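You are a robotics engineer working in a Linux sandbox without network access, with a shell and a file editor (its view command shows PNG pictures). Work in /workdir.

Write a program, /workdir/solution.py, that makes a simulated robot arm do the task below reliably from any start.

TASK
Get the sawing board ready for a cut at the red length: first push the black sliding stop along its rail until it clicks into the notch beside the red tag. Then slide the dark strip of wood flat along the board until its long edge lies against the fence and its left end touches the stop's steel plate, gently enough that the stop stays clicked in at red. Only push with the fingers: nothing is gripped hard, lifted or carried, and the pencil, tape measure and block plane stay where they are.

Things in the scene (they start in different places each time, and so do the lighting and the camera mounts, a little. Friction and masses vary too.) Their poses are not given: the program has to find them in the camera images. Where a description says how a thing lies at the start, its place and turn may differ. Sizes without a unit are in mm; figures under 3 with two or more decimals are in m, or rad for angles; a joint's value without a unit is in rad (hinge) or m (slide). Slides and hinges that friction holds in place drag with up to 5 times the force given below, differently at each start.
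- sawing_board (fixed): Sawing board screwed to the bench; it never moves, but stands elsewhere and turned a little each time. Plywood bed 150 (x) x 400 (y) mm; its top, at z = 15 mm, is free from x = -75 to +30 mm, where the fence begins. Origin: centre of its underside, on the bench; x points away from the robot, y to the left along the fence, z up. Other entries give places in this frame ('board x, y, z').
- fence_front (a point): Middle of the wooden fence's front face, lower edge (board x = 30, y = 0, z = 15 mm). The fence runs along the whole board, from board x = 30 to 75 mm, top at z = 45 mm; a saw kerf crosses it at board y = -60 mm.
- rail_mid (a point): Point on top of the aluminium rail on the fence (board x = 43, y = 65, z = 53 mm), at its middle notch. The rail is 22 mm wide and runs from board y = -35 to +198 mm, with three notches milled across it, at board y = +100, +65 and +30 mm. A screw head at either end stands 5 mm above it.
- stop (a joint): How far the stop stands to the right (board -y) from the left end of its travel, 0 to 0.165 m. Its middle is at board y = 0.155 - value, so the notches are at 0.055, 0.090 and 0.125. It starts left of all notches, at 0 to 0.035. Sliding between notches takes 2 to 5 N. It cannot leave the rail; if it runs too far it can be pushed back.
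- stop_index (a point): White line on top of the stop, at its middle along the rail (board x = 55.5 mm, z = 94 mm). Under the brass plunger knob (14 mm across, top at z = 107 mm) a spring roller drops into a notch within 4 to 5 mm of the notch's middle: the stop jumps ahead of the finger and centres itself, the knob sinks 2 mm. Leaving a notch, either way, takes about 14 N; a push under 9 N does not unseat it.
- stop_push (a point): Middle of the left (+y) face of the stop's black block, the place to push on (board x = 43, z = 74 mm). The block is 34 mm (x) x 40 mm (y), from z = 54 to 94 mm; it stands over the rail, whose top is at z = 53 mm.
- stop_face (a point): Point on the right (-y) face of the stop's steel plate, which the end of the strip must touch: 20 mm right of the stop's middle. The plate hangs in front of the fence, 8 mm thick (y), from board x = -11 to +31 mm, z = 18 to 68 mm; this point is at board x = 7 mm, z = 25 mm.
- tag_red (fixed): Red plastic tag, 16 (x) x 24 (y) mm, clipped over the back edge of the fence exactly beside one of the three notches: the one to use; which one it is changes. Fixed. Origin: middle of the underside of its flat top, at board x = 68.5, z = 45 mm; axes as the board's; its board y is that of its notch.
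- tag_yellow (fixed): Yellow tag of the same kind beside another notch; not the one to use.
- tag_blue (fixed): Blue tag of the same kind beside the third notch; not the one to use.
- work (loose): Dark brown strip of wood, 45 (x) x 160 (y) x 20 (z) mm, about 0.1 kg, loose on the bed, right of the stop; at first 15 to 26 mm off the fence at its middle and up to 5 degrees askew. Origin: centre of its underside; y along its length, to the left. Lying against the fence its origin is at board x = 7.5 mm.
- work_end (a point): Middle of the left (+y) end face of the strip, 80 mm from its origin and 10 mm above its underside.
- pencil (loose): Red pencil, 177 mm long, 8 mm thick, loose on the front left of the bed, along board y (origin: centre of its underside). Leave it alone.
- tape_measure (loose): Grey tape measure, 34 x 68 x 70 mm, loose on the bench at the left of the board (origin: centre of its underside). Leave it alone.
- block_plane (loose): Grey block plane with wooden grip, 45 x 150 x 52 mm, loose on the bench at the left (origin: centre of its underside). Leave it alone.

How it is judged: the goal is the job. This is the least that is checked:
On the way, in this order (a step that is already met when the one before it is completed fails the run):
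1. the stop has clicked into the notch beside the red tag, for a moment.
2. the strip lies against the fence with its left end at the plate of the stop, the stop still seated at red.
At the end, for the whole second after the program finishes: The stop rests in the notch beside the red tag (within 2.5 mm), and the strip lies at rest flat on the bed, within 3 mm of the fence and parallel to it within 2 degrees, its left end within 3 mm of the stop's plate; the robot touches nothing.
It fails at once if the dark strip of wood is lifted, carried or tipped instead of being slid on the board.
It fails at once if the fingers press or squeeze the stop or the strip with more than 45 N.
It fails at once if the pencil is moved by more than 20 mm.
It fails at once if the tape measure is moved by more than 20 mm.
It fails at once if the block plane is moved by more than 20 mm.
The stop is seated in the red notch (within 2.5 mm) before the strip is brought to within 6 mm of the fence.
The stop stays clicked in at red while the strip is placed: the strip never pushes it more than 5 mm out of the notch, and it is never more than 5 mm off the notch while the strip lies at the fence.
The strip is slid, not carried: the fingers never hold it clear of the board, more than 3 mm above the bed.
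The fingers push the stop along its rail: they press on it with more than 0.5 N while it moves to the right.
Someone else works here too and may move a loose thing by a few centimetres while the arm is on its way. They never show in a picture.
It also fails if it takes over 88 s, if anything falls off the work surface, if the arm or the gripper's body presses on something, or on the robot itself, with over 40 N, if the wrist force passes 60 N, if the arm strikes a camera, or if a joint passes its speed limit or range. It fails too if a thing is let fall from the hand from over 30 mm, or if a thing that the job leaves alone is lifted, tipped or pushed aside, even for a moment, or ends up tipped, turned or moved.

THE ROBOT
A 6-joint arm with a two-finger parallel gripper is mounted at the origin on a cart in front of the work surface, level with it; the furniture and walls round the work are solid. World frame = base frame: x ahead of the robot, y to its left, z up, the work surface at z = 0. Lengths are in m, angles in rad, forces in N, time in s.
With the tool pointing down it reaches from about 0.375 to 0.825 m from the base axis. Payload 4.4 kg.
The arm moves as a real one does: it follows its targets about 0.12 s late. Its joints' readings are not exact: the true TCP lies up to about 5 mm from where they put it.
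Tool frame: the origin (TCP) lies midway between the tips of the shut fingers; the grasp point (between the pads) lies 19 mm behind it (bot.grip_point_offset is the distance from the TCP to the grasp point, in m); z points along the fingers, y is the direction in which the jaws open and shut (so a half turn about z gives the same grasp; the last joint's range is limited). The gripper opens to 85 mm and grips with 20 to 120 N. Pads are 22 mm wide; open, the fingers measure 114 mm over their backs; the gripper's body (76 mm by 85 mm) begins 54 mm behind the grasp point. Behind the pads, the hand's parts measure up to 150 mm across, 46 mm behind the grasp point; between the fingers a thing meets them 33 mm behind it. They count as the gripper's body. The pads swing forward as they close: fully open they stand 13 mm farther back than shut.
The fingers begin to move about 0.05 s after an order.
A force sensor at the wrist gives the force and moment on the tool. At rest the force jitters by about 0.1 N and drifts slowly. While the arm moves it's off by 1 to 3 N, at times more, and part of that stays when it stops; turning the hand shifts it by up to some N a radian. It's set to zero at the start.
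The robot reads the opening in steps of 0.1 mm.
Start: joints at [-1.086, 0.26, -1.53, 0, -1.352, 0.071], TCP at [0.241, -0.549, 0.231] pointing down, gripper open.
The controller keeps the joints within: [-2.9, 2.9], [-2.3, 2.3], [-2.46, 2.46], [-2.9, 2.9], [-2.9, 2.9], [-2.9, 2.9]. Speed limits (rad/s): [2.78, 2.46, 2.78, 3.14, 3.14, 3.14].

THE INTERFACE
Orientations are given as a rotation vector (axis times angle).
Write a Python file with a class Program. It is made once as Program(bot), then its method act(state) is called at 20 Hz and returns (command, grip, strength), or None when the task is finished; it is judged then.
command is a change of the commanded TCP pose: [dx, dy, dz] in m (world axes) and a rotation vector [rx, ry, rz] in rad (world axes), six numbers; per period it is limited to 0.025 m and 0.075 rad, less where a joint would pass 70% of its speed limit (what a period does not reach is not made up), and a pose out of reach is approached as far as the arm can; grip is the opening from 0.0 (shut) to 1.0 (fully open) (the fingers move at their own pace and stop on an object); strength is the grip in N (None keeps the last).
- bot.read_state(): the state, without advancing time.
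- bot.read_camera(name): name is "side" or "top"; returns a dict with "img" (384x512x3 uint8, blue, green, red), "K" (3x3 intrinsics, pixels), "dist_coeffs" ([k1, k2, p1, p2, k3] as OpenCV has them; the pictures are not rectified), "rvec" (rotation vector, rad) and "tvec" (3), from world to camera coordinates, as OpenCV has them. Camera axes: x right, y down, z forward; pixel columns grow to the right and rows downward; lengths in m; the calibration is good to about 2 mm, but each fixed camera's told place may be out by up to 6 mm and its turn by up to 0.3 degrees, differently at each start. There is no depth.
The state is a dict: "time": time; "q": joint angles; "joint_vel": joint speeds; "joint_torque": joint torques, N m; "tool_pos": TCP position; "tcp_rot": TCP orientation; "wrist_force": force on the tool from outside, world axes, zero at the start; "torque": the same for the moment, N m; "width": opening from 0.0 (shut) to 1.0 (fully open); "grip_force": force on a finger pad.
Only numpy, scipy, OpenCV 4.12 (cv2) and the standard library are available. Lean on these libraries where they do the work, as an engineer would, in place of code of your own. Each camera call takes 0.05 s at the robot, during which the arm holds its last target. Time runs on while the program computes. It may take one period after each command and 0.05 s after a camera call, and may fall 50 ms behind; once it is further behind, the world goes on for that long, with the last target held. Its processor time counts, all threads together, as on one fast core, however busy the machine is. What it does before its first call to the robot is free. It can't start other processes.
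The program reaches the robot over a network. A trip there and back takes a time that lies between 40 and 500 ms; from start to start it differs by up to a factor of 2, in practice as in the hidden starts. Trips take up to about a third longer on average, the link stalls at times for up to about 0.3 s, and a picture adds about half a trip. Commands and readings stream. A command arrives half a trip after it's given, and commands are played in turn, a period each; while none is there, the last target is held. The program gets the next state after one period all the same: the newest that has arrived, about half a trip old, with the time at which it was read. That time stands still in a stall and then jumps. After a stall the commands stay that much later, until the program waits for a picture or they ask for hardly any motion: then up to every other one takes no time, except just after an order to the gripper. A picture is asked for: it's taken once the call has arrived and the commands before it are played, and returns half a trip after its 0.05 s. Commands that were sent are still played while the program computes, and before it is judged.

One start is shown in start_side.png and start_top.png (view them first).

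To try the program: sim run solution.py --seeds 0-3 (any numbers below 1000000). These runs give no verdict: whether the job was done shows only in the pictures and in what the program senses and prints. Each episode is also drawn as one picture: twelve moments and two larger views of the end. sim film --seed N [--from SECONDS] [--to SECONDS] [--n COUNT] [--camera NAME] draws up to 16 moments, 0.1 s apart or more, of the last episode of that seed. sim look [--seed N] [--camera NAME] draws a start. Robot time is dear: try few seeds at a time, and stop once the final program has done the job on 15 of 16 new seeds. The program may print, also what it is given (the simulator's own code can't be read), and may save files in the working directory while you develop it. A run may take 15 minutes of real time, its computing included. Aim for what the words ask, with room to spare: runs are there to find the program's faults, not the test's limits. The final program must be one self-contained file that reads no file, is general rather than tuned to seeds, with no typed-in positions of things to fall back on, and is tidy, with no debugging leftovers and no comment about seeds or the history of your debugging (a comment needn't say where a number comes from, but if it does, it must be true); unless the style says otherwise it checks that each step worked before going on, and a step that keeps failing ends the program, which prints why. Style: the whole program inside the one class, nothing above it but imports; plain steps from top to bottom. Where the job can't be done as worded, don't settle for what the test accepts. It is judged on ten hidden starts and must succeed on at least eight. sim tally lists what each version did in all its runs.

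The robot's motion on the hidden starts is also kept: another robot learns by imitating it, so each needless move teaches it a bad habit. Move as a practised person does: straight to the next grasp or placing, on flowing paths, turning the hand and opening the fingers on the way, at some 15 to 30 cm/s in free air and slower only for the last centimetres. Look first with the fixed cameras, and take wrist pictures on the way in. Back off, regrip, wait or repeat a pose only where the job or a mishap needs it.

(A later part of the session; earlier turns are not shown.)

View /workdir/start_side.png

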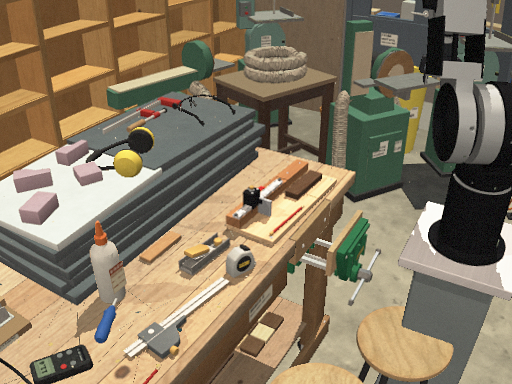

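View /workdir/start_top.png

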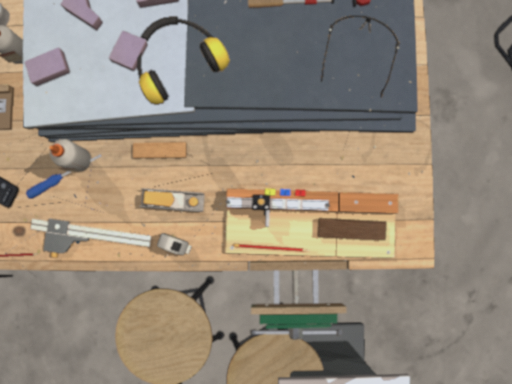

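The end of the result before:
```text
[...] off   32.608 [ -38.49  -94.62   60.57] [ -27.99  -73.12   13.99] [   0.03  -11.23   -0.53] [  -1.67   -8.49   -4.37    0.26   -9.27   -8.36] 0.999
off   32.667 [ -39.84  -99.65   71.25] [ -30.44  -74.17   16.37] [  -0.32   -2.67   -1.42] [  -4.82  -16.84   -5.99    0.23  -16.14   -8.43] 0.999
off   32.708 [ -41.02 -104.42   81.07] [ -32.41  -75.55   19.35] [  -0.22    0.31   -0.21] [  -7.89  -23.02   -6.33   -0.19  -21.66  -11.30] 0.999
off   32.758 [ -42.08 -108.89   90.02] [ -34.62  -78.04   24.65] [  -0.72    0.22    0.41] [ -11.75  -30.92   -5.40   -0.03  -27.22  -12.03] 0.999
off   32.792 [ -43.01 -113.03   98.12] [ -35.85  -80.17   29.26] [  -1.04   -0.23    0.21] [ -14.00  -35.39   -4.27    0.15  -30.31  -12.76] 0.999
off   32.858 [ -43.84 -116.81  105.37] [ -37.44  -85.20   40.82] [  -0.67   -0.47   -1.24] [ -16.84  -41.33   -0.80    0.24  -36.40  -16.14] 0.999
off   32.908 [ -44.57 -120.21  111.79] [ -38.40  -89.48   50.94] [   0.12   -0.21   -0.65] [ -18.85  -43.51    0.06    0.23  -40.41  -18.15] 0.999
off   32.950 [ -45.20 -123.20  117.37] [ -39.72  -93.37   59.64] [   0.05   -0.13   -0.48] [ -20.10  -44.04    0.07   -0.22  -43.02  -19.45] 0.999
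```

```bash
cd /workdir; cat > solution.py <<'E'
import cv2
import numpy as np
from scipy.interpolate import BSpline
from scipy.ndimage import gaussian_filter1d, map_coordinates, uniform_filter1d
from scipy.optimize import least_squares, minimize
from scipy.spatial.transform import Rotation


class Program:
    """Clicks the stop in at red, then slides the strip to the fence and up to the stop.

    Places are in the board's frame, in m. The cameras find the board to about a
    centimetre; touch takes out the rest of the error.
    """

    PERIOD = 0.05
    NOTCHES = np.array([0.100, 0.065, 0.030])
    RAIL_X, FENCE_X = 0.043, 0.030
    HALF_STOP, HALF_WIDTH, HALF_LENGTH = 0.020, 0.0225, 0.080

    # The stop is pushed with the back of the shut fingers.
    STOP_Z = 0.070
    STOP_REACH = HALF_STOP + 0.0126

    # The strip is pushed with the open hand turned a little round its near right corner:
    # the left finger meets the middle of the long edge, the right finger the end.
    STRIP_Z = 0.0115
    STRIP_YAW = np.radians(10)
    EDGE_REACH = 0.011 * np.cos(STRIP_YAW) - 0.0425 * np.sin(STRIP_YAW)
    END_REACH = 0.011 * np.sin(STRIP_YAW) - 0.0425 * np.cos(STRIP_YAW)

    def __init__(self, bot):
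        self.bot = bot
        self.grip = 1.0
        self.speed = 0.0
        self.steps = self.job()

    def act(self, state):
        self.state = state
        try:
            return next(self.steps), self.grip, 40.0
        except StopIteration:
            return None
        except RuntimeError as reason:
            print("Stopped:", reason)
            return None

    def job(self):
        cam = self.bot.read_camera("top")
        self.board, red = self.find_board(cam)
        stop = self.find_stop(cam)
        self.note('start', red=red, stop=stop, strip=self.find_strip(cam))
        self.target = self.tool()
        across = Rotation.from_rotvec(self.state["tcp_rot"]).apply([1, 0, 0])
        self.yaw = np.arctan2(across[1], across[0]) - self.board[2]

        x, y, z = self.RAIL_X, stop + self.STOP_REACH + 0.016, self.STOP_Z
        yield from self.glide([(x - 0.02, y - 0.15, 0.17), (x, y + 0.012, 0.16), (x, y + 0.012, z + 0.03), (x, y + 0.008, z), (x, y, z)],
                              yaw=0.0, grip=0.0, end_speed=0.02)
        shift = yield from self.seat_stop(stop, red)

        strip = self.find_strip(self.bot.read_camera("top"))
        self.note('over', strip2=strip)
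        x, y, turn = strip
        x += -self.HALF_WIDTH - self.EDGE_REACH - 0.016 - 0.02 * abs(turn)
        y += shift - self.HALF_LENGTH - self.END_REACH - 0.007 - self.HALF_WIDTH * abs(turn)
        here, z = self.target, self.STRIP_Z
        yield from self.glide([here + [-0.01, 0.006, 0.008], here + [-0.07, 0.008, 0.025], (x - 0.01, here[1] - 0.04, 0.09),
                               (x - 0.01, y, 0.06), (x - 0.01, y, z + 0.01), (x - 0.007, y, z), (x, y, z)],
                              yaw=self.STRIP_YAW, grip=1.0, grip_from=0.3, end_speed=0.03)

        self.note('fence')
        fence = yield from self.feel(0, self.FENCE_X - 2 * self.HALF_WIDTH - self.EDGE_REACH, doubt=0.009, creep=0.008, lead=0.0035)
        self.note('slide', fence=fence)
        yield self.step_to([fence - 0.003, *self.target[1:]])
        self.speed = 0.0
        plate = red + shift - self.HALF_STOP - 2 * self.HALF_LENGTH - self.END_REACH
        touch = yield from self.feel(1, plate, doubt=0.0015, creep=0.0025, lead=0.0013, lean=0.015)
        self.note('off', plate=plate, touch=touch)
        yield self.step_to([self.target[0], touch - 0.002, z])
        here = self.target
        yield from self.glide([here + [-0.002, -0.008, 0], here + [-0.005, -0.015, 0.04], here + [-0.03, -0.10, 0.11]])
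        self.note('end')

    def note(self, *a, **k):
        pass

    def seat_stop(self, stop, red):
        self.note('touch')
        touch = yield from self.feel(1, stop + self.STOP_REACH, doubt=0.016, creep=0.02, lead=0.011, sign=-1)
        self.note('stop', first=touch)
        shift = touch - stop - self.STOP_REACH
        seat = red + self.STOP_REACH + shift
        drags = []
        while True:
            y, force = self.tool()[1], self.force()[1] - self.free
            if y > seat + 0.009:
                drags.append(force)
            elif force < 0.3 * np.median(drags):
                self.note('clicked', drag=np.median(drags), click=y - seat, shift=shift)
                self.speed = 0.0
                return shift
            if y < seat - 0.005 or force > 35:
                raise RuntimeError("the stop did not click in at red")
            left = max(self.target[1] - seat - 0.002, 0)
            self.speed = min(0.06, self.speed + 0.01, 0.002 + left / 0.2)
            yield self.step_to(self.target - [0, self.speed * self.PERIOD, 0])

    def feel(self, axis, expected, doubt, creep, lead, sign=1, lean=0.0):
        """Advance along an axis until the fingers meet something; return where they did."""
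        way = sign * np.eye(3)[axis] + [lean, 0, 0]
        near = sign * expected - doubt
        forces, places = [], []
        while True:
            forces.append(-sign * self.force()[axis])
            places.append(sign * self.tool()[axis])
            self.free = np.median(forces[-20:])
            rise = forces[-1] - self.free
            if rise > (1.5 if places[-1] > near else 5.0):
                return sign * (places[-1] - min(rise / 11000, (places[-1] - places[-2]) / 2))
            if places[-1] > near + 2 * doubt + 0.008:
                raise RuntimeError("the fingers met nothing where they should have")
            at = sign * self.target[axis]
            room = max(places[-1], near) + lead - at
            self.speed = min(0.08, self.speed + 0.015, creep + max(near - at, 0) / 0.3)
            yield self.step_to(self.target + way * min(self.speed * self.PERIOD, max(room, 0.00003)))

    def glide(self, corners, yaw=None, grip=None, grip_from=0.0, end_speed=0.0):
        """Follow a smooth curve that rounds off the corners, turning and opening the hand on the way."""
        corners = np.vstack([self.target, corners])
        knots = np.r_[0, 0, 0, np.linspace(0, 1, len(corners) - 2), 1, 1, 1]
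        curve, u = BSpline(knots, corners, 3), np.linspace(0, 1, 300)
        path = curve(u)
        way = np.r_[0, np.linalg.norm(np.diff(path, axis=0), axis=1).cumsum()]
        bend = np.linalg.norm(np.cross(curve(u, 1), curve(u, 2)), axis=1) / np.linalg.norm(curve(u, 1), axis=1) ** 3
        limit = np.minimum(0.28 ** 2, 0.6 / (bend + 1e-6))
        limit[[0, -1]] = self.speed ** 2, end_speed ** 2
        speed = np.sqrt((limit + 2 * 0.45 * abs(way[:, None] - way)).min(1))
        times = np.r_[0, (2 * np.diff(way) / (speed[1:] + speed[:-1])).cumsum()]
        start_yaw, turn = self.yaw, 0.0 if yaw is None else yaw - self.yaw
        for t in np.linspace(0, times[-1], int(times[-1] / self.PERIOD) + 2)[1:]:
            if grip is not None and t >= grip_from * times[-1]:
                self.grip = grip
            share = (1 - np.cos(np.pi * min(t / times[-1] / 0.8, 1))) / 2
            yield self.step_to(curve(np.interp(t, times, u)), start_yaw + share * turn)
        self.speed = end_speed

    def step_to(self, place, yaw=None):
        """The command that brings the arm's target to this place and yaw."""
        turn = 0.0 if yaw is None else yaw - self.yaw
        move = self.place((0, 0, self.board[2]), place - self.target)
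        self.target, self.yaw = np.array(place), self.yaw + turn
        return np.r_[move, 0, 0, turn]

    def tool(self):
        return self.on_board(self.state["tool_pos"])

    def force(self):
        return self.place((0, 0, -self.board[2]), self.state["wrist_force"])

    def on_board(self, point):
        return self.place((0, 0, -self.board[2]), point - np.r_[self.board[:2], 0])

E
sed -n '/@staticmethod/,$p' dev/vis.py | sed 's/np.arange(0.066, 0.084, 0.0005)/np.arange(0.066, 0.084, 0.0002)/; s/view\[..., 1\], 3, axis=0/view[..., 1], 8, axis=0/' >> solution.py
cat > dev/wrap.py <<'E'
import sys; sys.path.insert(0,'/workdir')
import numpy as np, pickle, importlib, solution
class Bot:
    def __init__(s,b,o): s.b=b; s.o=o
    def read_camera(s,n):
        c=s.b.read_camera(n); s.o.pics.append((s.o.phase,n,c)); return c
    def read_state(s): return s.b.read_state()
class Program(solution.Program):
    def __init__(s,bot):
        s.log=[]; s.pics=[]; s.phase='start'; s.notes={}
        super().__init__(Bot(bot,s))
    def note(s,ph,**k): s.phase=ph; s.notes.update(k); s.notes['t_'+ph]=s.state['time']
    def job(s):
        s.bot.read_camera('side')
        yield from super().job()
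        s.phase='dev'
        yield from s.glide([s.target+[0,-.01,0],s.target+[-.02,-.05,0],s.target+[-.06,-.10,0]])
        s.bot.read_camera('top'); s.bot.read_camera('side')
    def act(s,state):
        r=super().act(state)
        if r is None:
            key='%08d'%int(abs(s.pics[1][2]['tvec'][0])*1e8)
            pickle.dump(dict(log=s.log,pics=s.pics,board=s.board,notes=s.notes),open('/workdir/logs/%s.pkl'%key,'wb'))
            print(key,' '.join('%s=%s'%(k,np.round(np.array(v)*(1 if k[:2]=='t_' or k=='drag' else 1e3),1)) for k,v in s.notes.items()))
        else: s.log.append((s.phase,state,s.target.copy(),s.yaw))
        return r
E
mkdir -p old; mv logs/* old/; sim run dev/wrap.py --seeds 2-5
```

```text
seed 2: ran (19.0 s, 0.06 s of it while the program computed)
  peaks (forces smoothed over 0.04 s; joint_speed as a share of its limit): {'wrist_N': 21.84, 'joint_speed': 0.22}
  printed:
    21741774 red=65.0 stop=131.6 strip=[-18.5 -97.2  -0.4] t_start=0.0 t_touch=4.9 first=161.9 t_stop=6.3 drag=11.8 click=4.3 shift=-2.3 t_clicked=7.8 strip2=[-18.5 -97.2  -0.1] t_over=7.8 t_fence=10.2 fence=-27.1 t_slide=11.4 plate=-77.3 touch=-76.2 t_off=14.6 t_end=15.8
seed 3: ran (19.02 s, 0.07 s of it while the program computed)
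  peaks (forces smoothed over 0.04 s; joint_speed as a share of its limit): {'wrist_N': 22.49, 'joint_speed': 0.25}
  printed:
    20679701 red=30.0 stop=132.5 strip=[ -34.6 -105.8   89.7] t_start=0.0 t_touch=4.7 first=171.1 t_stop=5.5 drag=14.5 click=4.5 shift=6.0 t_clicked=7.4 strip2=[ -34.6 -105.7   89.5] t_over=7.4 t_fence=9.8 fence=-22.3 t_slide=11.8 plate=-104.1 touch=-102.7 t_off=14.7 t_end=15.9
seed 4: ran (19.3 s, 0.05 s of it while the program computed)
  peaks (forces smoothed over 0.04 s; joint_speed as a share of its limit): {'wrist_N': 16.36, 'joint_speed': 0.24}
  printed:
    20988904 red=100.0 stop=122.3 strip=[ -25.  -100.1   80.7] t_start=0.0 t_touch=4.6 first=154.2 t_stop=5.8 drag=11.5 click=3.3 shift=-0.7 t_clicked=6.6 strip2=[ -25.  -100.1   80.7] t_over=6.6 t_fence=9.2 fence=-14.7 t_slide=11.9 plate=-40.8 touch=-40.5 t_off=15.2 t_end=16.4
seed 5: ran (19.07 s, 0.06 s of it while the program computed)
  peaks (forces smoothed over 0.04 s; joint_speed as a share of its limit): {'wrist_N': 22.16, 'joint_speed': 0.23}
  printed:
    20850262 red=65.0 stop=137.3 strip=[ -10.1 -108.9  -45.1] t_start=0.0 t_touch=4.6 first=170.2 t_stop=5.7 drag=13.3 click=3.9 shift=0.3 t_clicked=7.2 strip2=[ -10.1 -108.9  -44.8] t_over=7.2 t_fence=9.7 fence=-19.8 t_slide=11.7 plate=-74.7 touch=-74.1 t_off=14.8 t_end=16.1
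seed 2 drawn, picture: /workdir/pics/film_21_2.png
seed 3 drawn, picture: /workdir/pics/film_21_3.png
seed 4 drawn, picture: /workdir/pics/film_21_4.png
seed 5 drawn, picture: /workdir/pics/film_21_5.png
4 run
```

```bash
cd /workdir; python3 - <<'E'
import re
s=open('dev/plot.py').read()
s=s.replace("m=d['ph']==ph","m=np.isin(d['ph'],('touch','stop')) if ph=='stop' else d['ph']==ph").replace("w=950","w=650").replace("ylim=(-8,8)","ylim=(-5,5)")
s=s.replace("cols.append","m=np.isin(d['ph'],('fence','slide','off'))&(d['p'][:,2]<18)\n        C.append(chart([(d['t'][m],d['p'][m,0]-d['notes']['fence']*1e3),(d['t'][m],d['c'][m,0]-d['notes']['fence']*1e3),(d['t'][m],d['p'][m,2]-11.5)],title='x, xcmd, z',ylim=(-5,5)))\n        cols.append").replace("C.append(chart([(d['t'],(d['c']","0 and C.append(chart([(d['t'],(d['c']")
open('dev/plot.py','w').write(s)
E
python3 dev/plot.py logs/21741774.pkl logs/20679701.pkl logs/20988904.pkl
cat > dev/ends.py <<'E'
import sys,pickle; sys.path[:0]=['dev','.']
from p0 import *
import solution
P=solution.Program(None); T=[]
for f in sys.argv[1:]:
    d=pickle.load(open(f,'rb')); P.board=d['board']; red=d['notes']['red']
    tops=[p[2] for p in d['pics'] if p[1]=='top']
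    s=P.find_strip(tops[-1]); k=P.find_stop(tops[-1]); s=np.array(s[0] if isinstance(s,tuple) else s)
    t=np.array([l[1]['time'] for l in d['log']]); ph=np.array([l[0] for l in d['log']])
    F=P.place((0,0,-P.board[2]),np.array([l[1]['wrist_force'] for l in d['log']])); m=np.isin(ph,('fence','slide','off','end'))
    print(f[5:13],'stop err %.1f fence gap %.1f plate gap %.1f turn %.2f'%((k-red)*1e3,7.5-s[0]*1e3,(k-.1-s[1])*1e3,np.degrees(s[2])),'| peak fence %.1f plate %.1f z %.1f %.1f'%(-F[m,0].min(),-F[m,1].min(),F[m,2].min(),F[m,2].max()),'stalls',np.diff(t)[np.diff(t)>.15].round(2).tolist())
    T.append(np.hstack([cv2.putText(view(c,P.board,0.035,xr=(.1,-.14),yr=(.42,-.23),s=0.0011),f[5:13],(5,15),0,.5,(255,255,255)) for c in (tops[0],tops[1],tops[-1])]))
cv2.imwrite('dev/a.png',np.vstack(T))
E
python3 dev/ends.py logs/*.pkl
```

View /workdir/dev/t.png

View /workdir/dev/a.png

```text
20679701 stop err 0.7 fence gap -1.8 plate gap 2.3 turn 0.02 | peak fence 15.7 plate 6.4 z -1.8 12.3 stalls [0.52, 0.36, 0.26]
20850262 stop err 0.2 fence gap -2.0 plate gap 3.2 turn 0.00 | peak fence 16.6 plate 9.1 z -1.8 12.3 stalls [0.65, 0.34, 0.17]
20988904 stop err 0.2 fence gap -2.0 plate gap 0.2 turn -0.01 | peak fence 10.3 plate 5.0 z -1.3 8.9 stalls [0.45, 0.22, 0.29]
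21741774 stop err 0.3 fence gap -1.8 plate gap 1.7 turn -0.00 | peak fence 14.3 plate 6.9 z -1.6 12.8 stalls [0.66, 0.17, 0.38]
```

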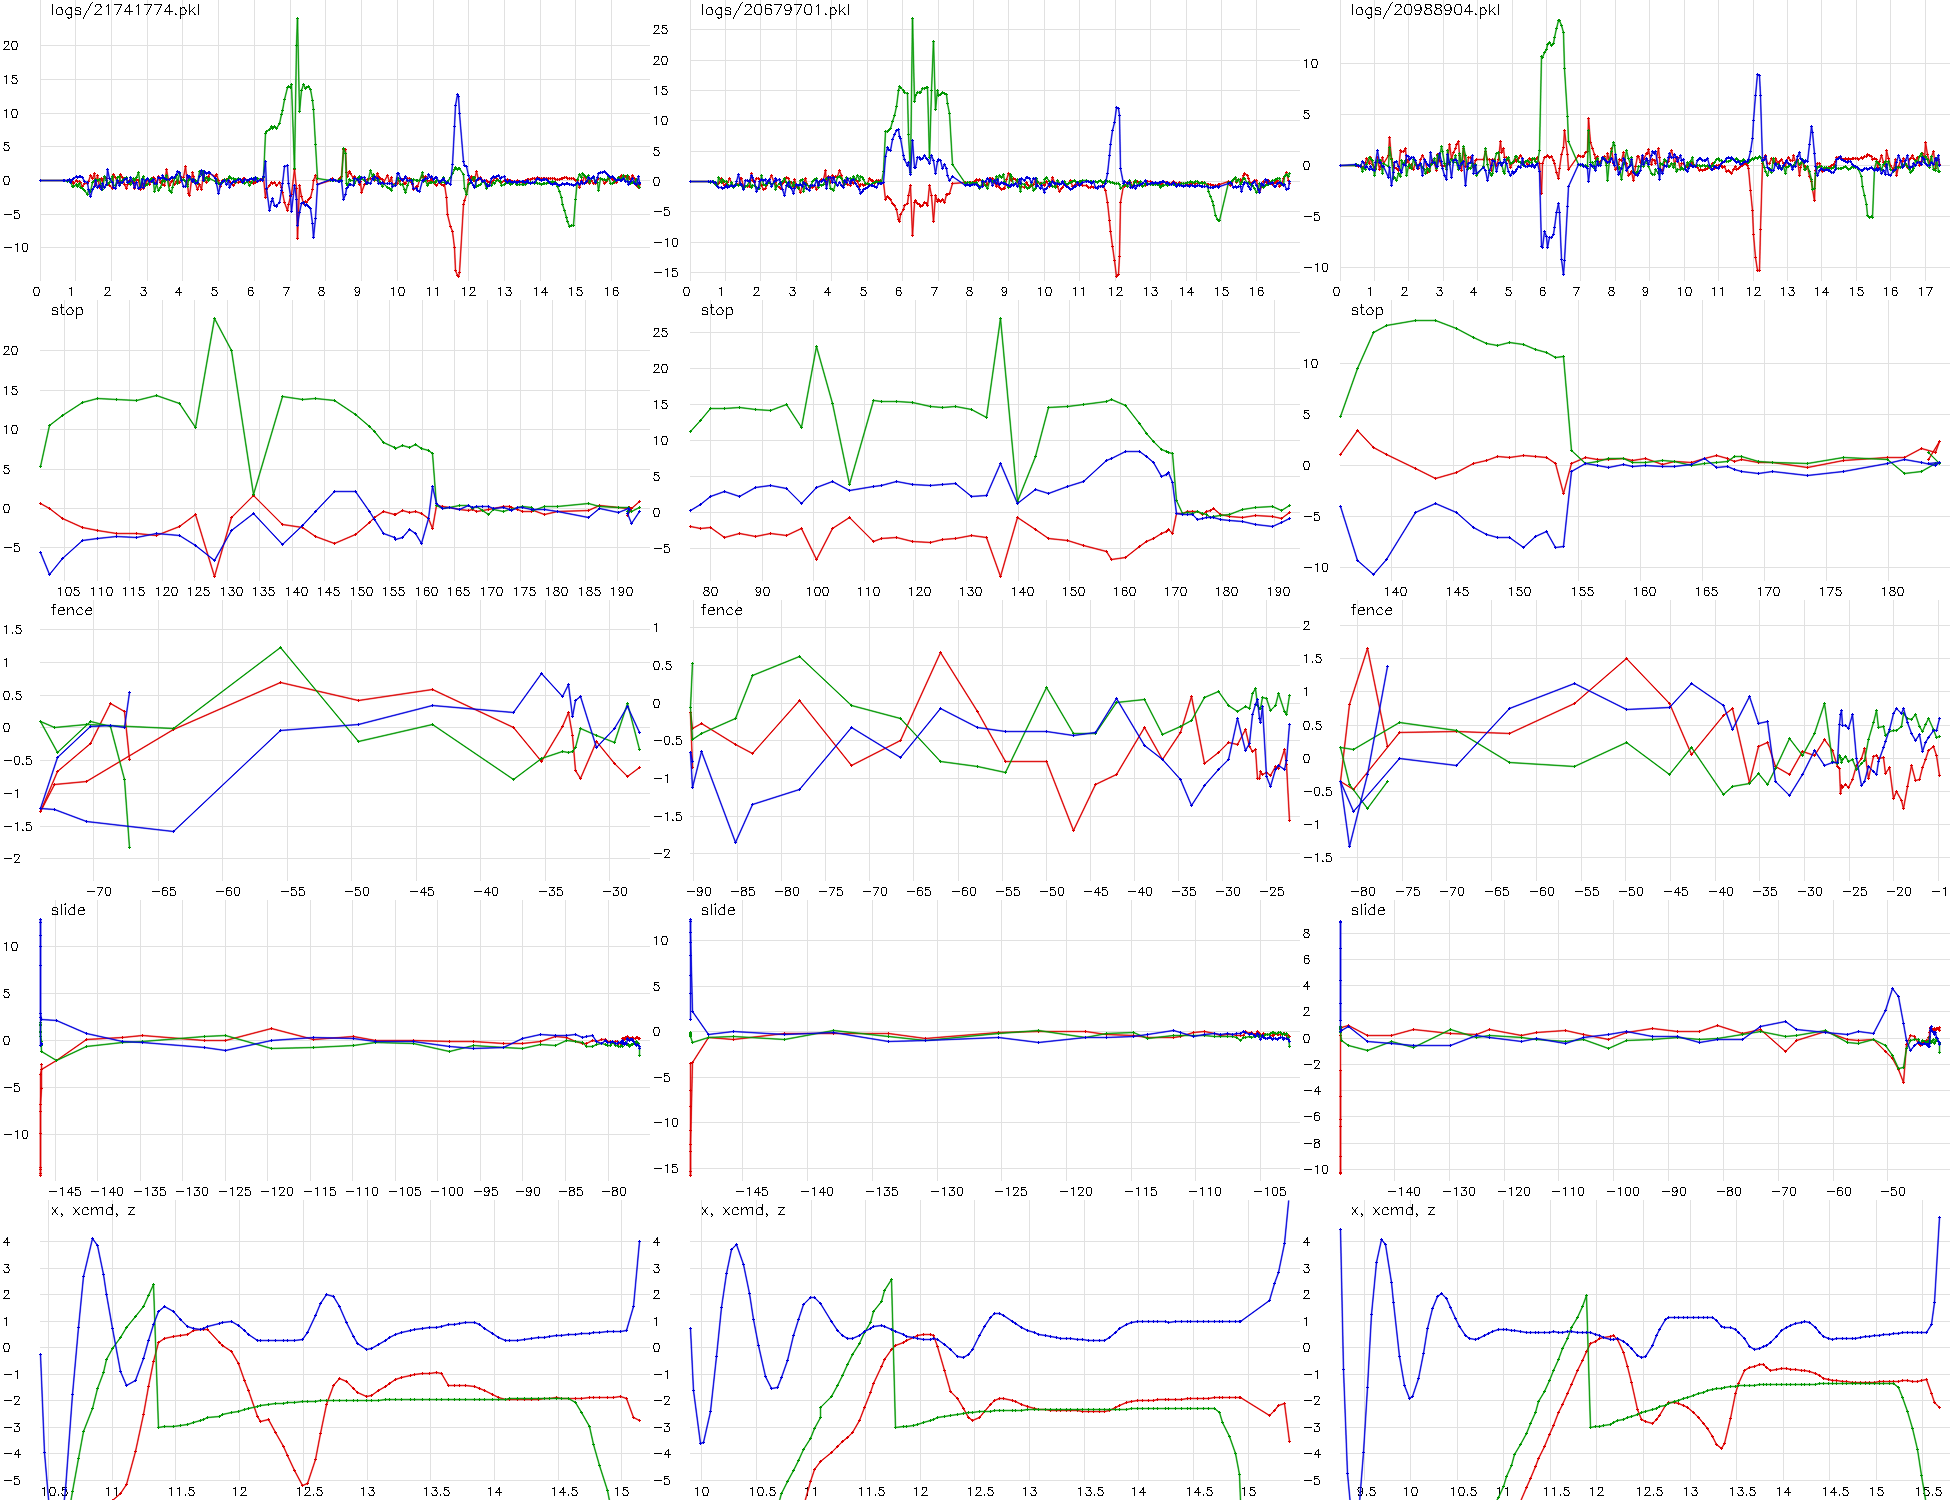

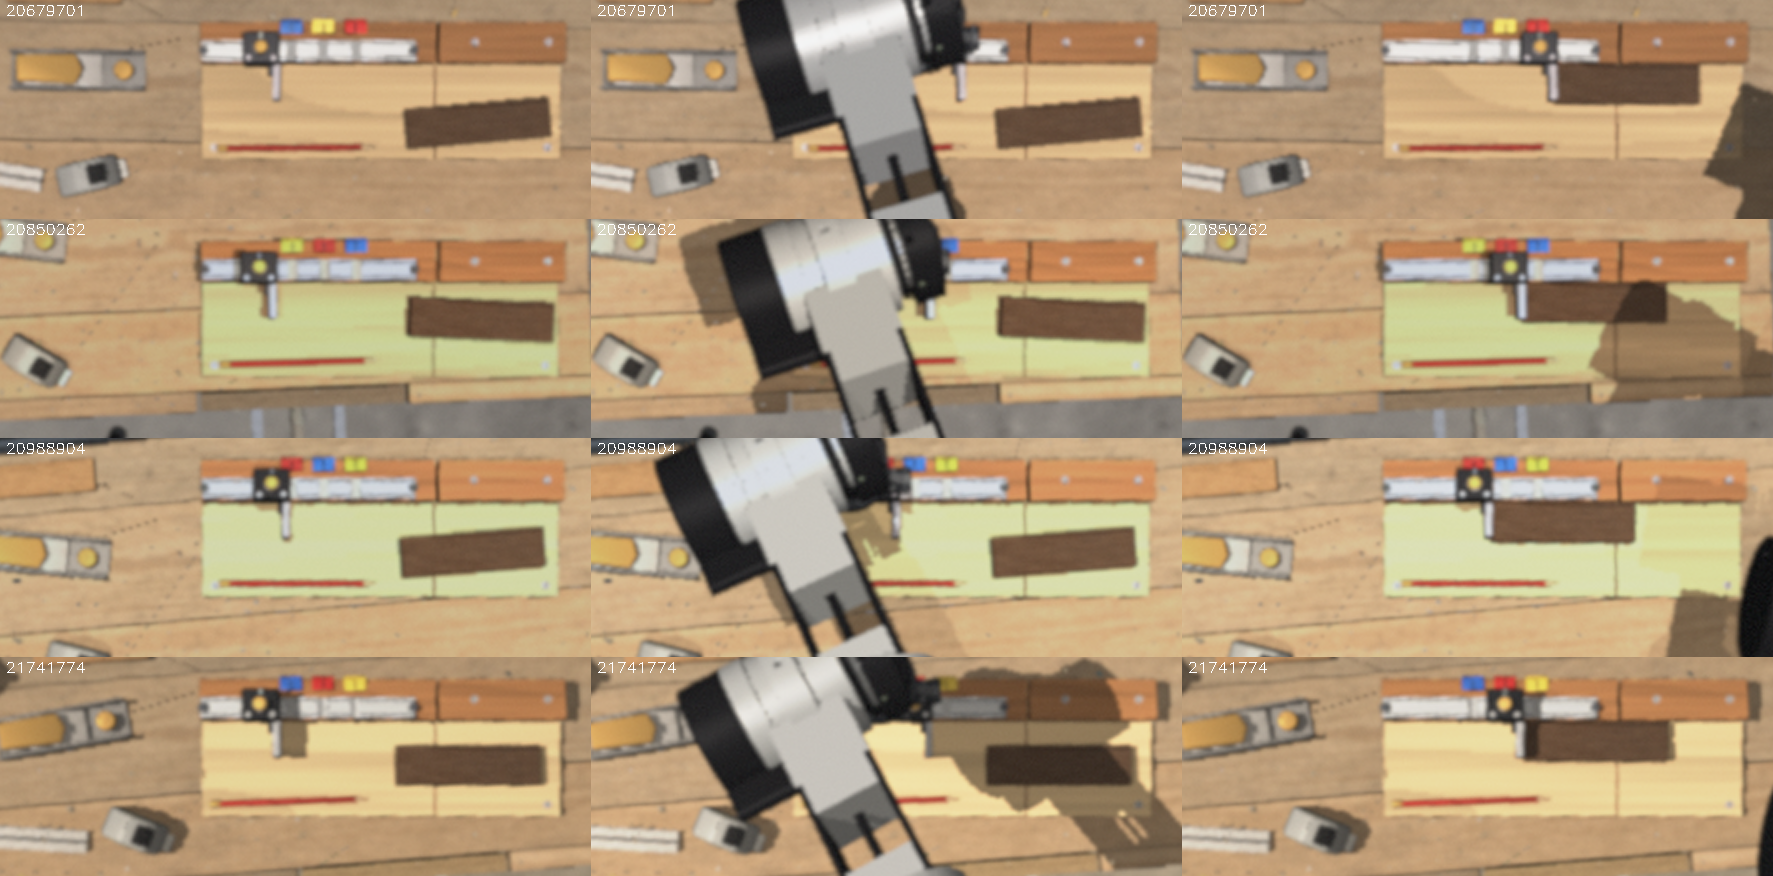

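```bash
cd /workdir; python3 dev/dump.py logs/21741774.pkl 7.5,11.4,1 | cut -c1-150; python3 dev/dump.py logs/20988904.pkl 4.2,5.2,1 6.4,7.7,1| cut -c1-150
```

```text
stop  7.517 [  43.00   97.75   70.00] [  42.95  110.07   70.43] [  -2.78   13.97   -3.83] [  -7.62   -5.93   -8.57    0.00    2.66   -7.66] -0.000
stop  7.558 [  43.00   97.54   70.00] [  42.93  107.70   70.44] [  -2.48   13.47   -4.11] [  -7.44   -5.68   -8.40   -0.10    2.47   -6.72] -0.000
stop  7.617 [  43.00   97.38   70.00] [  42.92  104.73   70.48] [  -1.27   11.84   -6.32] [  -6.07   -4.81   -6.71   -0.19    2.11   -5.20] -0.000
stop  7.667 [  43.00   97.26   70.00] [  42.89  102.68   70.49] [  -0.07   10.51   -8.45] [  -4.87   -3.64   -5.21   -0.20    1.30   -4.16] -0.000
stop  7.708 [  43.00   97.16   70.00] [  42.87  101.24   70.52] [   0.67    5.28   -5.58] [  -3.95   -2.94   -3.83   -0.14    0.38   -3.22] -0.000
over  7.767 [  42.55   97.42   70.35] [  42.86   99.62   70.61] [  -0.59    0.26   -0.56] [  -3.24   -1.87   -2.38    0.15    0.12   -2.14] -0.000
over  8.142 [  41.39   98.01   71.18] [  42.97   96.81   70.30] [  -0.01    0.04    0.19] [  -0.13   -0.30   -0.31    0.16    2.86    0.00] 0.000
over  8.192 [  39.22   98.89   72.53] [  43.20   96.92   70.31] [   0.25    0.01   -0.06] [  -0.16   -0.14    0.04    0.07    0.35   -0.15] 0.000
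over  8.200 [  35.99   99.85   74.25] [  43.21   96.92   70.31] [   0.15   -0.00    0.08] [  -0.01   -0.24   -0.07    0.13    0.28    0.03] 0.000
over  8.283 [  31.65  100.77   76.24] [  43.23   96.93   70.37] [   0.01   -0.01    0.02] [   0.02   -0.03   -0.10   -0.10   -0.14    0.18] 0.000
over  8.342 [  26.17  101.49   78.41] [  43.26   96.96   70.47] [  -0.03   -0.02   -0.09] [   0.06   -0.33   -0.01   -0.06   -0.02    0.11] 0.000
over  8.392 [  19.54  101.92   80.71] [  43.26   96.95   70.71] [   0.34    0.08   -0.10] [   0.08   -1.79   -1.56   -0.14   -0.32    0.07] 0.000
over  8.425 [  11.78  101.91   83.07] [  43.05   96.84   70.89] [   0.62   -0.12   -0.02] [   0.07   -3.27   -3.31    0.11    0.22   -0.08] 0.000
over  8.483 [   2.92  101.30   85.42] [  42.22   96.44   71.38] [   4.65    4.79   -2.78] [   0.20   -6.38   -6.51   -0.01    0.55   -0.13] -0.000
over  8.542 [  -6.99   99.84   87.68] [  40.43   96.31   72.33] [   4.58    4.05   -2.09] [   3.87  -11.40  -11.49   -0.24   -0.43    0.02] -0.000
over  8.592 [ -17.20   97.32   89.59] [  37.52   96.70   73.51] [   1.21   -0.40   -1.20] [   6.93  -16.99  -17.93    0.00   -0.27    3.65] -0.000
over  8.617 [ -26.15   93.93   90.84] [  35.48   97.03   74.21] [   0.60   -0.72   -0.99] [   8.87  -20.20  -21.78   -0.04    0.17    5.27] -0.000
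over  8.658 [ -33.70   89.70   91.50] [  31.09   97.73   75.57] [   1.36    0.16   -0.63] [  11.31  -26.16  -28.80    0.15    0.16    2.62] 0.000
over  8.700 [ -40.17   84.54   91.67] [  25.55   98.45   77.22] [   0.98   -0.01   -0.57] [  13.14  -32.31  -35.29   -0.08    0.24    2.47] 0.000
over  8.767 [ -45.87   78.19   91.43] [  14.81   98.97   80.45] [   0.27   -0.07   -0.69] [  13.80  -40.88  -44.61   -0.16    0.80    1.71] 0.000
over  8.808 [ -50.95   70.33   90.79] [   7.71   98.98   82.70] [   0.63   -0.42    0.29] [  13.55  -45.67  -50.30    0.22    6.83    0.98] 0.000
over  8.892 [ -55.35   60.90   89.75] [  -7.80   97.40   87.23] [   0.12    0.26    0.18] [  11.33  -53.48  -59.63    0.09    7.82   -0.11] 0.000
over  8.942 [ -59.01   50.03   88.39] [ -17.55   95.03   89.76] [  -0.60    0.56   -0.36] [   7.95  -54.59  -60.78    0.12    8.46   -0.77] 0.016
over  8.975 [ -61.96   37.87   86.75] [ -23.71   92.91   91.32] [  -0.14    0.10    0.22] [   5.26  -53.34  -59.07    0.07    8.67  -12.70] 0.070
over  9.000 [ -64.27   24.62   84.91] [ -27.98   91.05   92.41] [  -1.76    0.24    0.42] [   2.82  -51.67  -57.11    0.14    9.11  -14.48] 0.112
over  9.092 [ -65.97   11.13   82.99] [ -41.18   83.30   95.23] [  -0.53   -0.07    0.40] [  -1.51  -42.12  -48.90   -0.13   10.36  -23.19] 0.273
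over  9.133 [ -67.26   -2.39   80.99] [ -46.15   79.23   95.67] [  -0.23   -0.38   -0.40] [  -6.99  -38.41  -47.18   -0.03   11.46  -28.15] 0.345
over  9.167 [ -68.23  -15.92   78.91] [ -49.65   75.09   95.54] [   0.18   -0.48   -0.29] [ -12.13  -35.99  -46.61    0.33   12.04  -32.44] 0.404
over  9.242 [ -68.97  -29.45   76.73] [ -56.30   62.33   93.82] [   0.30    1.49   -0.39] [ -24.34  -32.43  -46.69    0.11   13.21  -41.85] 0.535
over  9.292 [ -69.53  -42.97   74.43] [ -60.00   51.39   91.89] [   0.28    0.58    0.30] [ -32.12  -31.02  -46.37   -0.00   13.50  -48.22] 0.622
over  9.325 [ -69.93  -56.47   71.98] [ -62.13   43.21   90.43] [   0.53    0.85    0.11] [ -36.31  -29.92  -45.82   -0.03   13.61  -51.71] 0.680
over  9.375 [ -70.20  -69.94   69.34] [ -64.84   30.03   88.19] [   0.04    0.20    0.64] [ -41.52  -28.22  -43.36    0.14   13.63  -55.54] 0.765
over  9.442 [ -70.36  -83.24   66.48] [ -67.54   11.84   85.39] [   1.03   -0.07    0.26] [ -43.83  -24.58  -37.35   -0.09   11.98  -53.03] 0.872
over  9.467 [ -70.43  -95.59   63.51] [ -68.28    5.24   84.47] [   0.54    0.20   -0.38] [ -43.87  -22.66  -34.70    0.08   11.84  -55.04] 0.911
over  9.533 [ -70.46 -106.79   60.41] [ -69.38  -11.94   82.14] [   0.30   -0.32   -0.41] [ -46.08  -18.18  -29.02    0.01   12.66  -59.39] 0.996
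over  9.592 [ -70.46 -116.79   57.09] [ -69.77  -27.20   79.90] [   0.22   -0.88   -0.32] [ -48.67  -14.80  -26.31   -0.03   12.64  -61.37] 0.999
over  9.617 [ -70.45 -125.51   53.44] [ -69.90  -33.85   78.83] [  -0.34   -0.48   -0.43] [ -49.52  -13.45  -25.54   -0.13   12.62  -61.57] 0.999
over  9.617 [ -70.44 -132.85   49.42] [ -69.90  -33.85   78.83] [  -0.34   -0.48   -0.43] [ -49.52  -13.45  -25.54   -0.13   12.62  -61.57] 0.999
over  9.733 [ -70.41 -138.66   45.03] [ -70.51  -65.36   72.97] [   0.73   -1.10   -0.48] [ -52.05   -6.65  -20.39   -0.02   13.53  -60.95] 0.999
over  9.792 [ -70.35 -142.75   40.37] [ -70.74  -80.80   69.63] [  -0.21   -1.22   -0.39] [ -50.74   -3.09  -17.26    0.08   13.76  -57.45] 0.999
over  9.842 [ -70.24 -145.22   35.51] [ -70.96  -93.17   66.65] [   0.40   -1.41   -0.42] [ -44.94   -0.13  -13.98   -0.06   11.69  -44.34] 0.999
over  9.875 [ -70.01 -146.37   29.96] [ -71.30 -100.00   64.89] [  -0.58   -0.66   -0.93] [ -36.48   -0.04  -10.44    0.08    9.44  -33.75] 0.999
over  9.942 [ -69.56 -146.50   23.83] [ -70.83 -110.75   62.45] [  -0.41   -0.78   -0.76] [ -31.34    0.31   -7.13    0.18   13.65  -40.13] 0.999
over  9.992 [ -68.77 -146.50   18.75] [ -69.52 -118.20   60.85] [  -0.48    0.31    1.10] [ -31.35    1.90   -6.34    0.10   15.82  -36.57] 0.999
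over  10.042 [ -67.34 -146.50   14.96] [ -68.30 -125.55   58.67] [  -0.02    0.32    1.01] [ -29.79    5.31   -6.23    0.04   17.27  -31.77] 0.999
over  10.083 [ -65.20 -146.50   12.69] [ -67.57 -131.21   56.17] [  -0.05   -0.62    0.34] [ -26.75    9.23   -5.82    0.00   18.74  -26.84] 0.999
over  10.142 [ -62.46 -146.50   11.66] [ -66.98 -137.85   51.37] [   0.17   -0.63    0.01] [ -20.31   16.34   -4.51    0.09   20.73  -18.43] 0.999
over  10.192 [ -60.46 -146.50   11.50] [ -66.98 -142.00   45.96] [  -0.40   -1.38    0.35] [ -13.50   22.01   -3.10    0.02   21.77  -11.93] 0.999
fence 10.242 [ -58.21 -146.50   11.50] [ -67.25 -144.57   39.50] [  -0.48   -1.82    0.54] [  -7.36   27.23   -1.95    0.12   23.99   -6.60] 0.999
fence 10.283 [ -55.21 -146.50   11.50] [ -67.60 -145.63   33.49] [   0.24   -0.79    0.01] [  -2.98   30.49   -0.66   -0.02   23.67   -3.74] 0.999
fence 10.342 [ -51.46 -146.50   11.50] [ -68.69 -146.15   24.58] [   0.37    0.02    0.04] [  -0.15   32.20    0.42   -0.15   19.88   -1.99] 0.999
fence 10.383 [ -47.46 -146.50   11.50] [ -70.24 -146.38   18.24] [  -0.24    0.10    0.02] [   0.33   31.00    0.11   -0.13   15.14   -1.57] 0.999
fence 10.433 [ -43.72 -146.50   11.50] [ -72.79 -146.75   11.24] [  -0.66   -0.38   -0.45] [  -0.08   27.20    0.92   -0.03    8.67   -1.58] 0.999
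fence 10.467 [ -40.61 -146.50   11.50] [ -74.15 -146.96    7.53] [  -1.28    0.10   -1.23] [  -0.59   23.85    4.91   -0.07    5.00   -1.50] 0.999
fence 10.542 [ -38.02 -146.50   11.50] [ -73.04 -147.28    3.62] [  -0.86    0.01   -1.25] [  -1.88   13.94   14.83    0.15    0.17   -1.48] 0.999
fence 10.575 [ -35.86 -146.50   11.50] [ -70.53 -147.24    3.80] [  -0.82    0.05   -1.42] [  -2.10   10.06   18.26   -0.01   -0.11   -1.52] 0.999
fence 10.633 [ -34.06 -146.50   11.50] [ -63.81 -146.93    6.15] [  -0.02   -0.00   -1.58] [  -2.41    6.05   22.07   -0.21   -0.29   -1.66] 0.999
fence 10.692 [ -32.56 -146.50   11.50] [ -55.54 -146.50    9.73] [   0.70    1.23   -0.03] [  -2.72    6.42   24.20    0.11    0.08   -2.03] 0.999
fence 10.733 [ -31.31 -146.50   11.50] [ -49.44 -146.20   12.24] [   0.42   -0.20    0.05] [  -2.74    8.75   25.31    0.30   -0.24   -1.95] 0.999
fence 10.775 [ -30.26 -146.50   11.50] [ -43.72 -145.97   14.19] [   0.59    0.05    0.34] [  -2.37   11.89   24.66   -0.28   -0.10   -1.99] 0.999
fence 10.842 [ -29.39 -146.50   11.50] [ -37.48 -145.93   15.60] [   0.01   -0.79    0.24] [  -2.14   15.58   20.87   -0.05   -7.90   -1.53] 0.999
fence 10.883 [ -28.67 -146.50   11.50] [ -35.27 -146.06   15.37] [  -0.52   -0.47    0.82] [  -1.76   16.38   17.33   -0.04   -6.04   -1.45] 0.999
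fence 10.933 [ -28.07 -146.50   11.50] [ -33.64 -146.28   14.25] [   0.03   -0.36    0.48] [  -1.47   15.57   13.00    0.01   -4.23   -1.31] 0.999
fence 10.958 [ -27.57 -146.50   11.50] [ -33.22 -146.39   13.50] [   0.24   -0.37    0.67] [  -1.34   14.57   11.30    0.03   -4.14   -1.19] 0.999
fence 11.000 [ -27.15 -146.50   11.50] [ -32.87 -146.59   12.20] [  -0.11   -0.36    0.17] [  -1.06   12.54    8.48    0.14   -3.70   -1.00] 0.999
fence 11.067 [ -26.75 -146.50   11.50] [ -32.62 -146.84   10.58] [  -0.65   -0.30    0.42] [  -0.79    7.86    6.14   -0.01   -2.94   -0.93] 0.999
fence 11.108 [ -26.35 -146.50   11.50] [ -32.29 -146.92   10.08] [  -0.77   -0.01    0.49] [  -0.44    5.33    5.57    0.06   -2.13   -0.59] 0.999
fence 11.183 [ -25.95 -146.50   11.50] [ -31.02 -146.94   10.27] [  -0.21   -0.12   -0.30] [  -0.47    1.94    5.07   -0.01   -1.86   -0.39] 0.999
fence 11.242 [ -25.55 -146.50   11.50] [ -29.62 -146.85   11.07] [  -0.55   -0.22   -0.00] [  -0.18    0.46    4.45    0.02   -1.40   -0.46] 0.999
fence 11.283 [ -25.15 -146.50   11.50] [ -28.60 -146.77   11.75] [  -0.74    0.38    0.33] [  -0.36    0.06    4.41    0.09   -1.05   -0.29] 0.999
fence 11.325 [ -24.75 -146.50   11.50] [ -27.65 -146.70   12.37] [  -0.60   -0.32   -0.07] [  -0.12    0.10    3.81    0.02   -1.10   -0.31] 0.999
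slide 11.367 [ -30.11 -146.50   11.50] [ -26.93 -146.66   12.85] [  -2.55   -0.49   -0.46] [  -0.17    0.83    2.89    0.18   -2.09   -1.46] 0.999

start 4.225 [  43.00  181.05   91.88] [  37.80  165.87  142.92] [   1.33    1.65   -0.51] [   9.22   20.43   13.81   -0.28   -0.14    6.44] 0.000
start 4.292 [  43.00  180.11   84.83] [  37.94  167.91  139.16] [   0.55    0.14   -1.49] [   0.14    8.19    4.14    0.10    0.21    4.96] 0.000
start 4.342 [  43.00  178.79   78.98] [  38.21  168.24  137.90] [   0.63   -0.71   -0.52] [   1.83    5.88    5.09   -0.22    0.01    9.77] 0.000
start 4.392 [  43.00  177.00   74.44] [  38.58  169.89  136.98] [  -0.50   -1.01    0.03] [   5.59    9.20    8.42   -0.03    2.85    9.03] 0.000
start 4.442 [  43.00  174.72   71.46] [  40.54  173.60  135.20] [   0.61   -0.74    0.52] [   7.56   14.33    9.82   -0.09   18.43    7.60] 0.000
start 4.492 [  43.00  172.40   70.20] [  43.15  177.96  131.36] [   0.57    0.46    0.40] [   7.12   19.48    6.69    0.19   21.93    4.95] 0.000
start 4.550 [  43.00  170.86   70.00] [  44.96  181.60  123.39] [  -0.00    1.17   -0.54] [   4.15   23.49   -0.41   -0.06   25.65    2.01] 0.000
touch 4.592 [  43.00  169.86   70.00] [  46.24  183.23  116.38] [   0.63    1.28    0.22] [   1.37   24.42   -0.35    0.03   28.15    0.36] 0.000
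touch 4.650 [  43.00  168.86   70.00] [  47.60  184.12  105.49] [   2.34    0.24    0.26] [   0.07   23.35   -7.30   -0.13   27.41    0.13] 0.000
touch 4.700 [  43.00  167.86   70.00] [  46.92  183.76   95.25] [   1.26    0.24    0.03] [   0.08   20.40  -13.29    0.10   24.21    0.08] 0.000
touch 4.750 [  43.00  166.86   70.00] [  44.81  182.61   85.23] [   1.64   -0.58    0.26] [  -0.12   15.62  -16.82    0.16   21.01    0.06] 0.000
touch 4.792 [  43.00  165.86   70.00] [  42.65  181.30   77.91] [   0.78   -0.82    0.61] [  -1.44   10.92  -17.29    0.11   17.81   -5.98] 0.000
touch 4.825 [  43.00  164.86   70.00] [  41.15  179.91   73.18] [   0.82    0.59    0.15] [  -3.16    6.94  -16.19    0.08   15.20   -7.08] 0.000
touch 4.892 [  43.00  163.86   70.00] [  39.40  176.34   67.34] [   0.52    0.83   -0.59] [  -6.33   -0.40  -11.86   -0.09    8.63   -5.93] 0.000
touch 4.942 [  43.00  162.86   70.00] [  39.05  173.43   65.21] [  -0.23    0.16   -0.93] [  -7.11   -1.19   -7.61    0.13    4.78   -4.72] 0.000
touch 5.000 [  43.00  161.86   70.00] [  39.51  170.65   64.63] [   0.30    0.30   -0.58] [  -5.96   -3.26   -3.26    0.13    2.41   -3.60] 0.000
touch 5.033 [  43.00  160.86   70.00] [  40.15  169.55   65.14] [   0.25    0.36   -0.82] [  -5.02   -4.16   -1.61   -0.04    1.85   -3.21] 0.000
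touch 5.100 [  43.00  159.86   70.00] [  41.77  168.18   67.19] [   0.63    0.86   -0.54] [  -3.53   -5.80   -0.88   -0.06    1.47   -2.90] 0.000
touch 5.142 [  43.00  158.86   70.00] [  42.72  167.60   68.73] [   0.41    0.91   -0.38] [  -3.11   -6.17   -1.28   -0.14    0.95   -2.85] 0.000
touch 5.183 [  43.00  157.86   70.00] [  43.44  167.05   70.10] [   0.70    0.43   -0.12] [  -2.75   -5.65   -2.22    0.16    1.30   -2.64] 0.000

stop  6.450 [  43.00  133.86   70.00] [  43.12  139.57   70.37] [   1.05   13.65   -9.13] [  -4.20   -3.23   -4.88   -0.03    1.55   -3.66] -0.000
stop  6.483 [  43.00  133.76   70.00] [  43.11  138.55   70.39] [   1.78   12.96  -10.67] [  -3.74   -3.03   -4.21   -0.26    1.46   -2.84] -0.000
stop  6.533 [  43.00  133.66   70.00] [  43.08  137.23   70.42] [   3.41    9.48   -9.26] [  -3.08   -2.21   -2.91   -0.36    0.12   -2.52] -0.000
stop  6.600 [  43.00  133.56   70.00] [  43.06  135.84   70.52] [   1.12    4.82   -4.01] [  -2.21   -1.42   -1.48   -0.12   -0.17   -1.34] -0.000
over  6.642 [  42.55  133.82   70.35] [  43.12  135.19   70.60] [  -0.40    2.39   -2.02] [  -1.93   -1.01   -1.03   -0.08    0.06   -1.31] -0.000
over  6.933 [  41.39  134.41   71.18] [  43.39  133.22   70.70] [   0.98    0.11    0.11] [   0.04   -0.10    0.10    0.07    0.14    0.10] 0.000
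over  6.992 [  39.23  135.28   72.53] [  43.39  133.22   70.70] [   0.91   -0.03    0.10] [  -0.01   -0.08    0.03    0.14   -0.08    0.07] 0.000
over  7.042 [  36.00  136.25   74.24] [  43.38  133.22   70.68] [   0.90   -0.01    0.12] [   0.07    0.08   -0.08    0.07   -0.01    0.16] 0.000
over  7.083 [  31.66  137.16   76.22] [  43.38  133.21   70.69] [   0.91   -0.02   -0.09] [  -0.20   -0.28   -0.09    0.10   -0.03   -0.10] 0.000
over  7.142 [  26.18  137.88   78.38] [  43.10  133.08   70.75] [   1.26    0.02   -0.11] [   0.05   -2.57   -3.12    0.09   -0.07   -0.00] 0.000
over  7.192 [  19.56  138.31   80.66] [  42.26  132.69   70.95] [   1.37   -0.06   -0.24] [   0.05   -6.04   -7.39    0.09   -0.04   -0.14] 0.000
over  7.225 [  11.80  138.32   82.99] [  41.27  132.36   71.26] [   4.62    3.38   -1.54] [   1.48   -9.25  -10.65    0.15    0.38   -0.11] -0.000
over  7.292 [   2.94  137.74   85.31] [  38.12  132.35   72.55] [   2.21    0.28    0.05] [   4.47  -14.68  -15.57   -0.21   -0.29   -0.14] -0.000
over  7.342 [  -6.98  136.38   87.53] [  34.58  133.02   74.04] [   1.68    0.26   -0.08] [   7.75  -20.03  -21.87    0.14    0.23    3.88] -0.000
over  7.383 [ -17.60  133.96   89.46] [  30.45  133.83   75.56] [   1.10   -0.24   -0.14] [  10.28  -25.84  -28.74    0.13   -0.03    2.12] 0.000
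over  7.433 [ -27.20  130.65   90.76] [  24.16  134.87   77.68] [   0.68    0.39   -0.49] [  11.19  -32.42  -37.27   -0.19    4.98    1.75] 0.000
over  7.475 [ -35.40  126.51   91.45] [  18.49  135.69   79.63] [   0.92    0.67    0.39] [  11.70  -38.05  -43.98   -0.07    7.32    1.67] 0.000
over  7.517 [ -42.42  121.46   91.68] [  11.99  136.05   81.73] [   0.28    0.09    0.05] [  11.38  -43.38  -50.26   -0.03    7.59    0.64] 0.000
over  7.583 [ -48.63  115.27   91.51] [   0.08  135.49   85.18] [   0.43    0.20   -0.04] [  10.68  -51.09  -60.17   -0.13    9.85    0.01] 0.000
over  7.617 [ -54.21  107.62   90.98] [  -6.45  134.63   86.87] [   0.67    0.70    0.82] [   9.73  -54.20  -64.17   -0.01   11.12   -0.25] 0.000
over  7.683 [ -59.17   98.37   90.12] [ -19.98  131.52   90.08] [   0.91    0.70    0.62] [   6.15  -56.54  -66.71   -0.05   11.88   -4.46] 0.000
```

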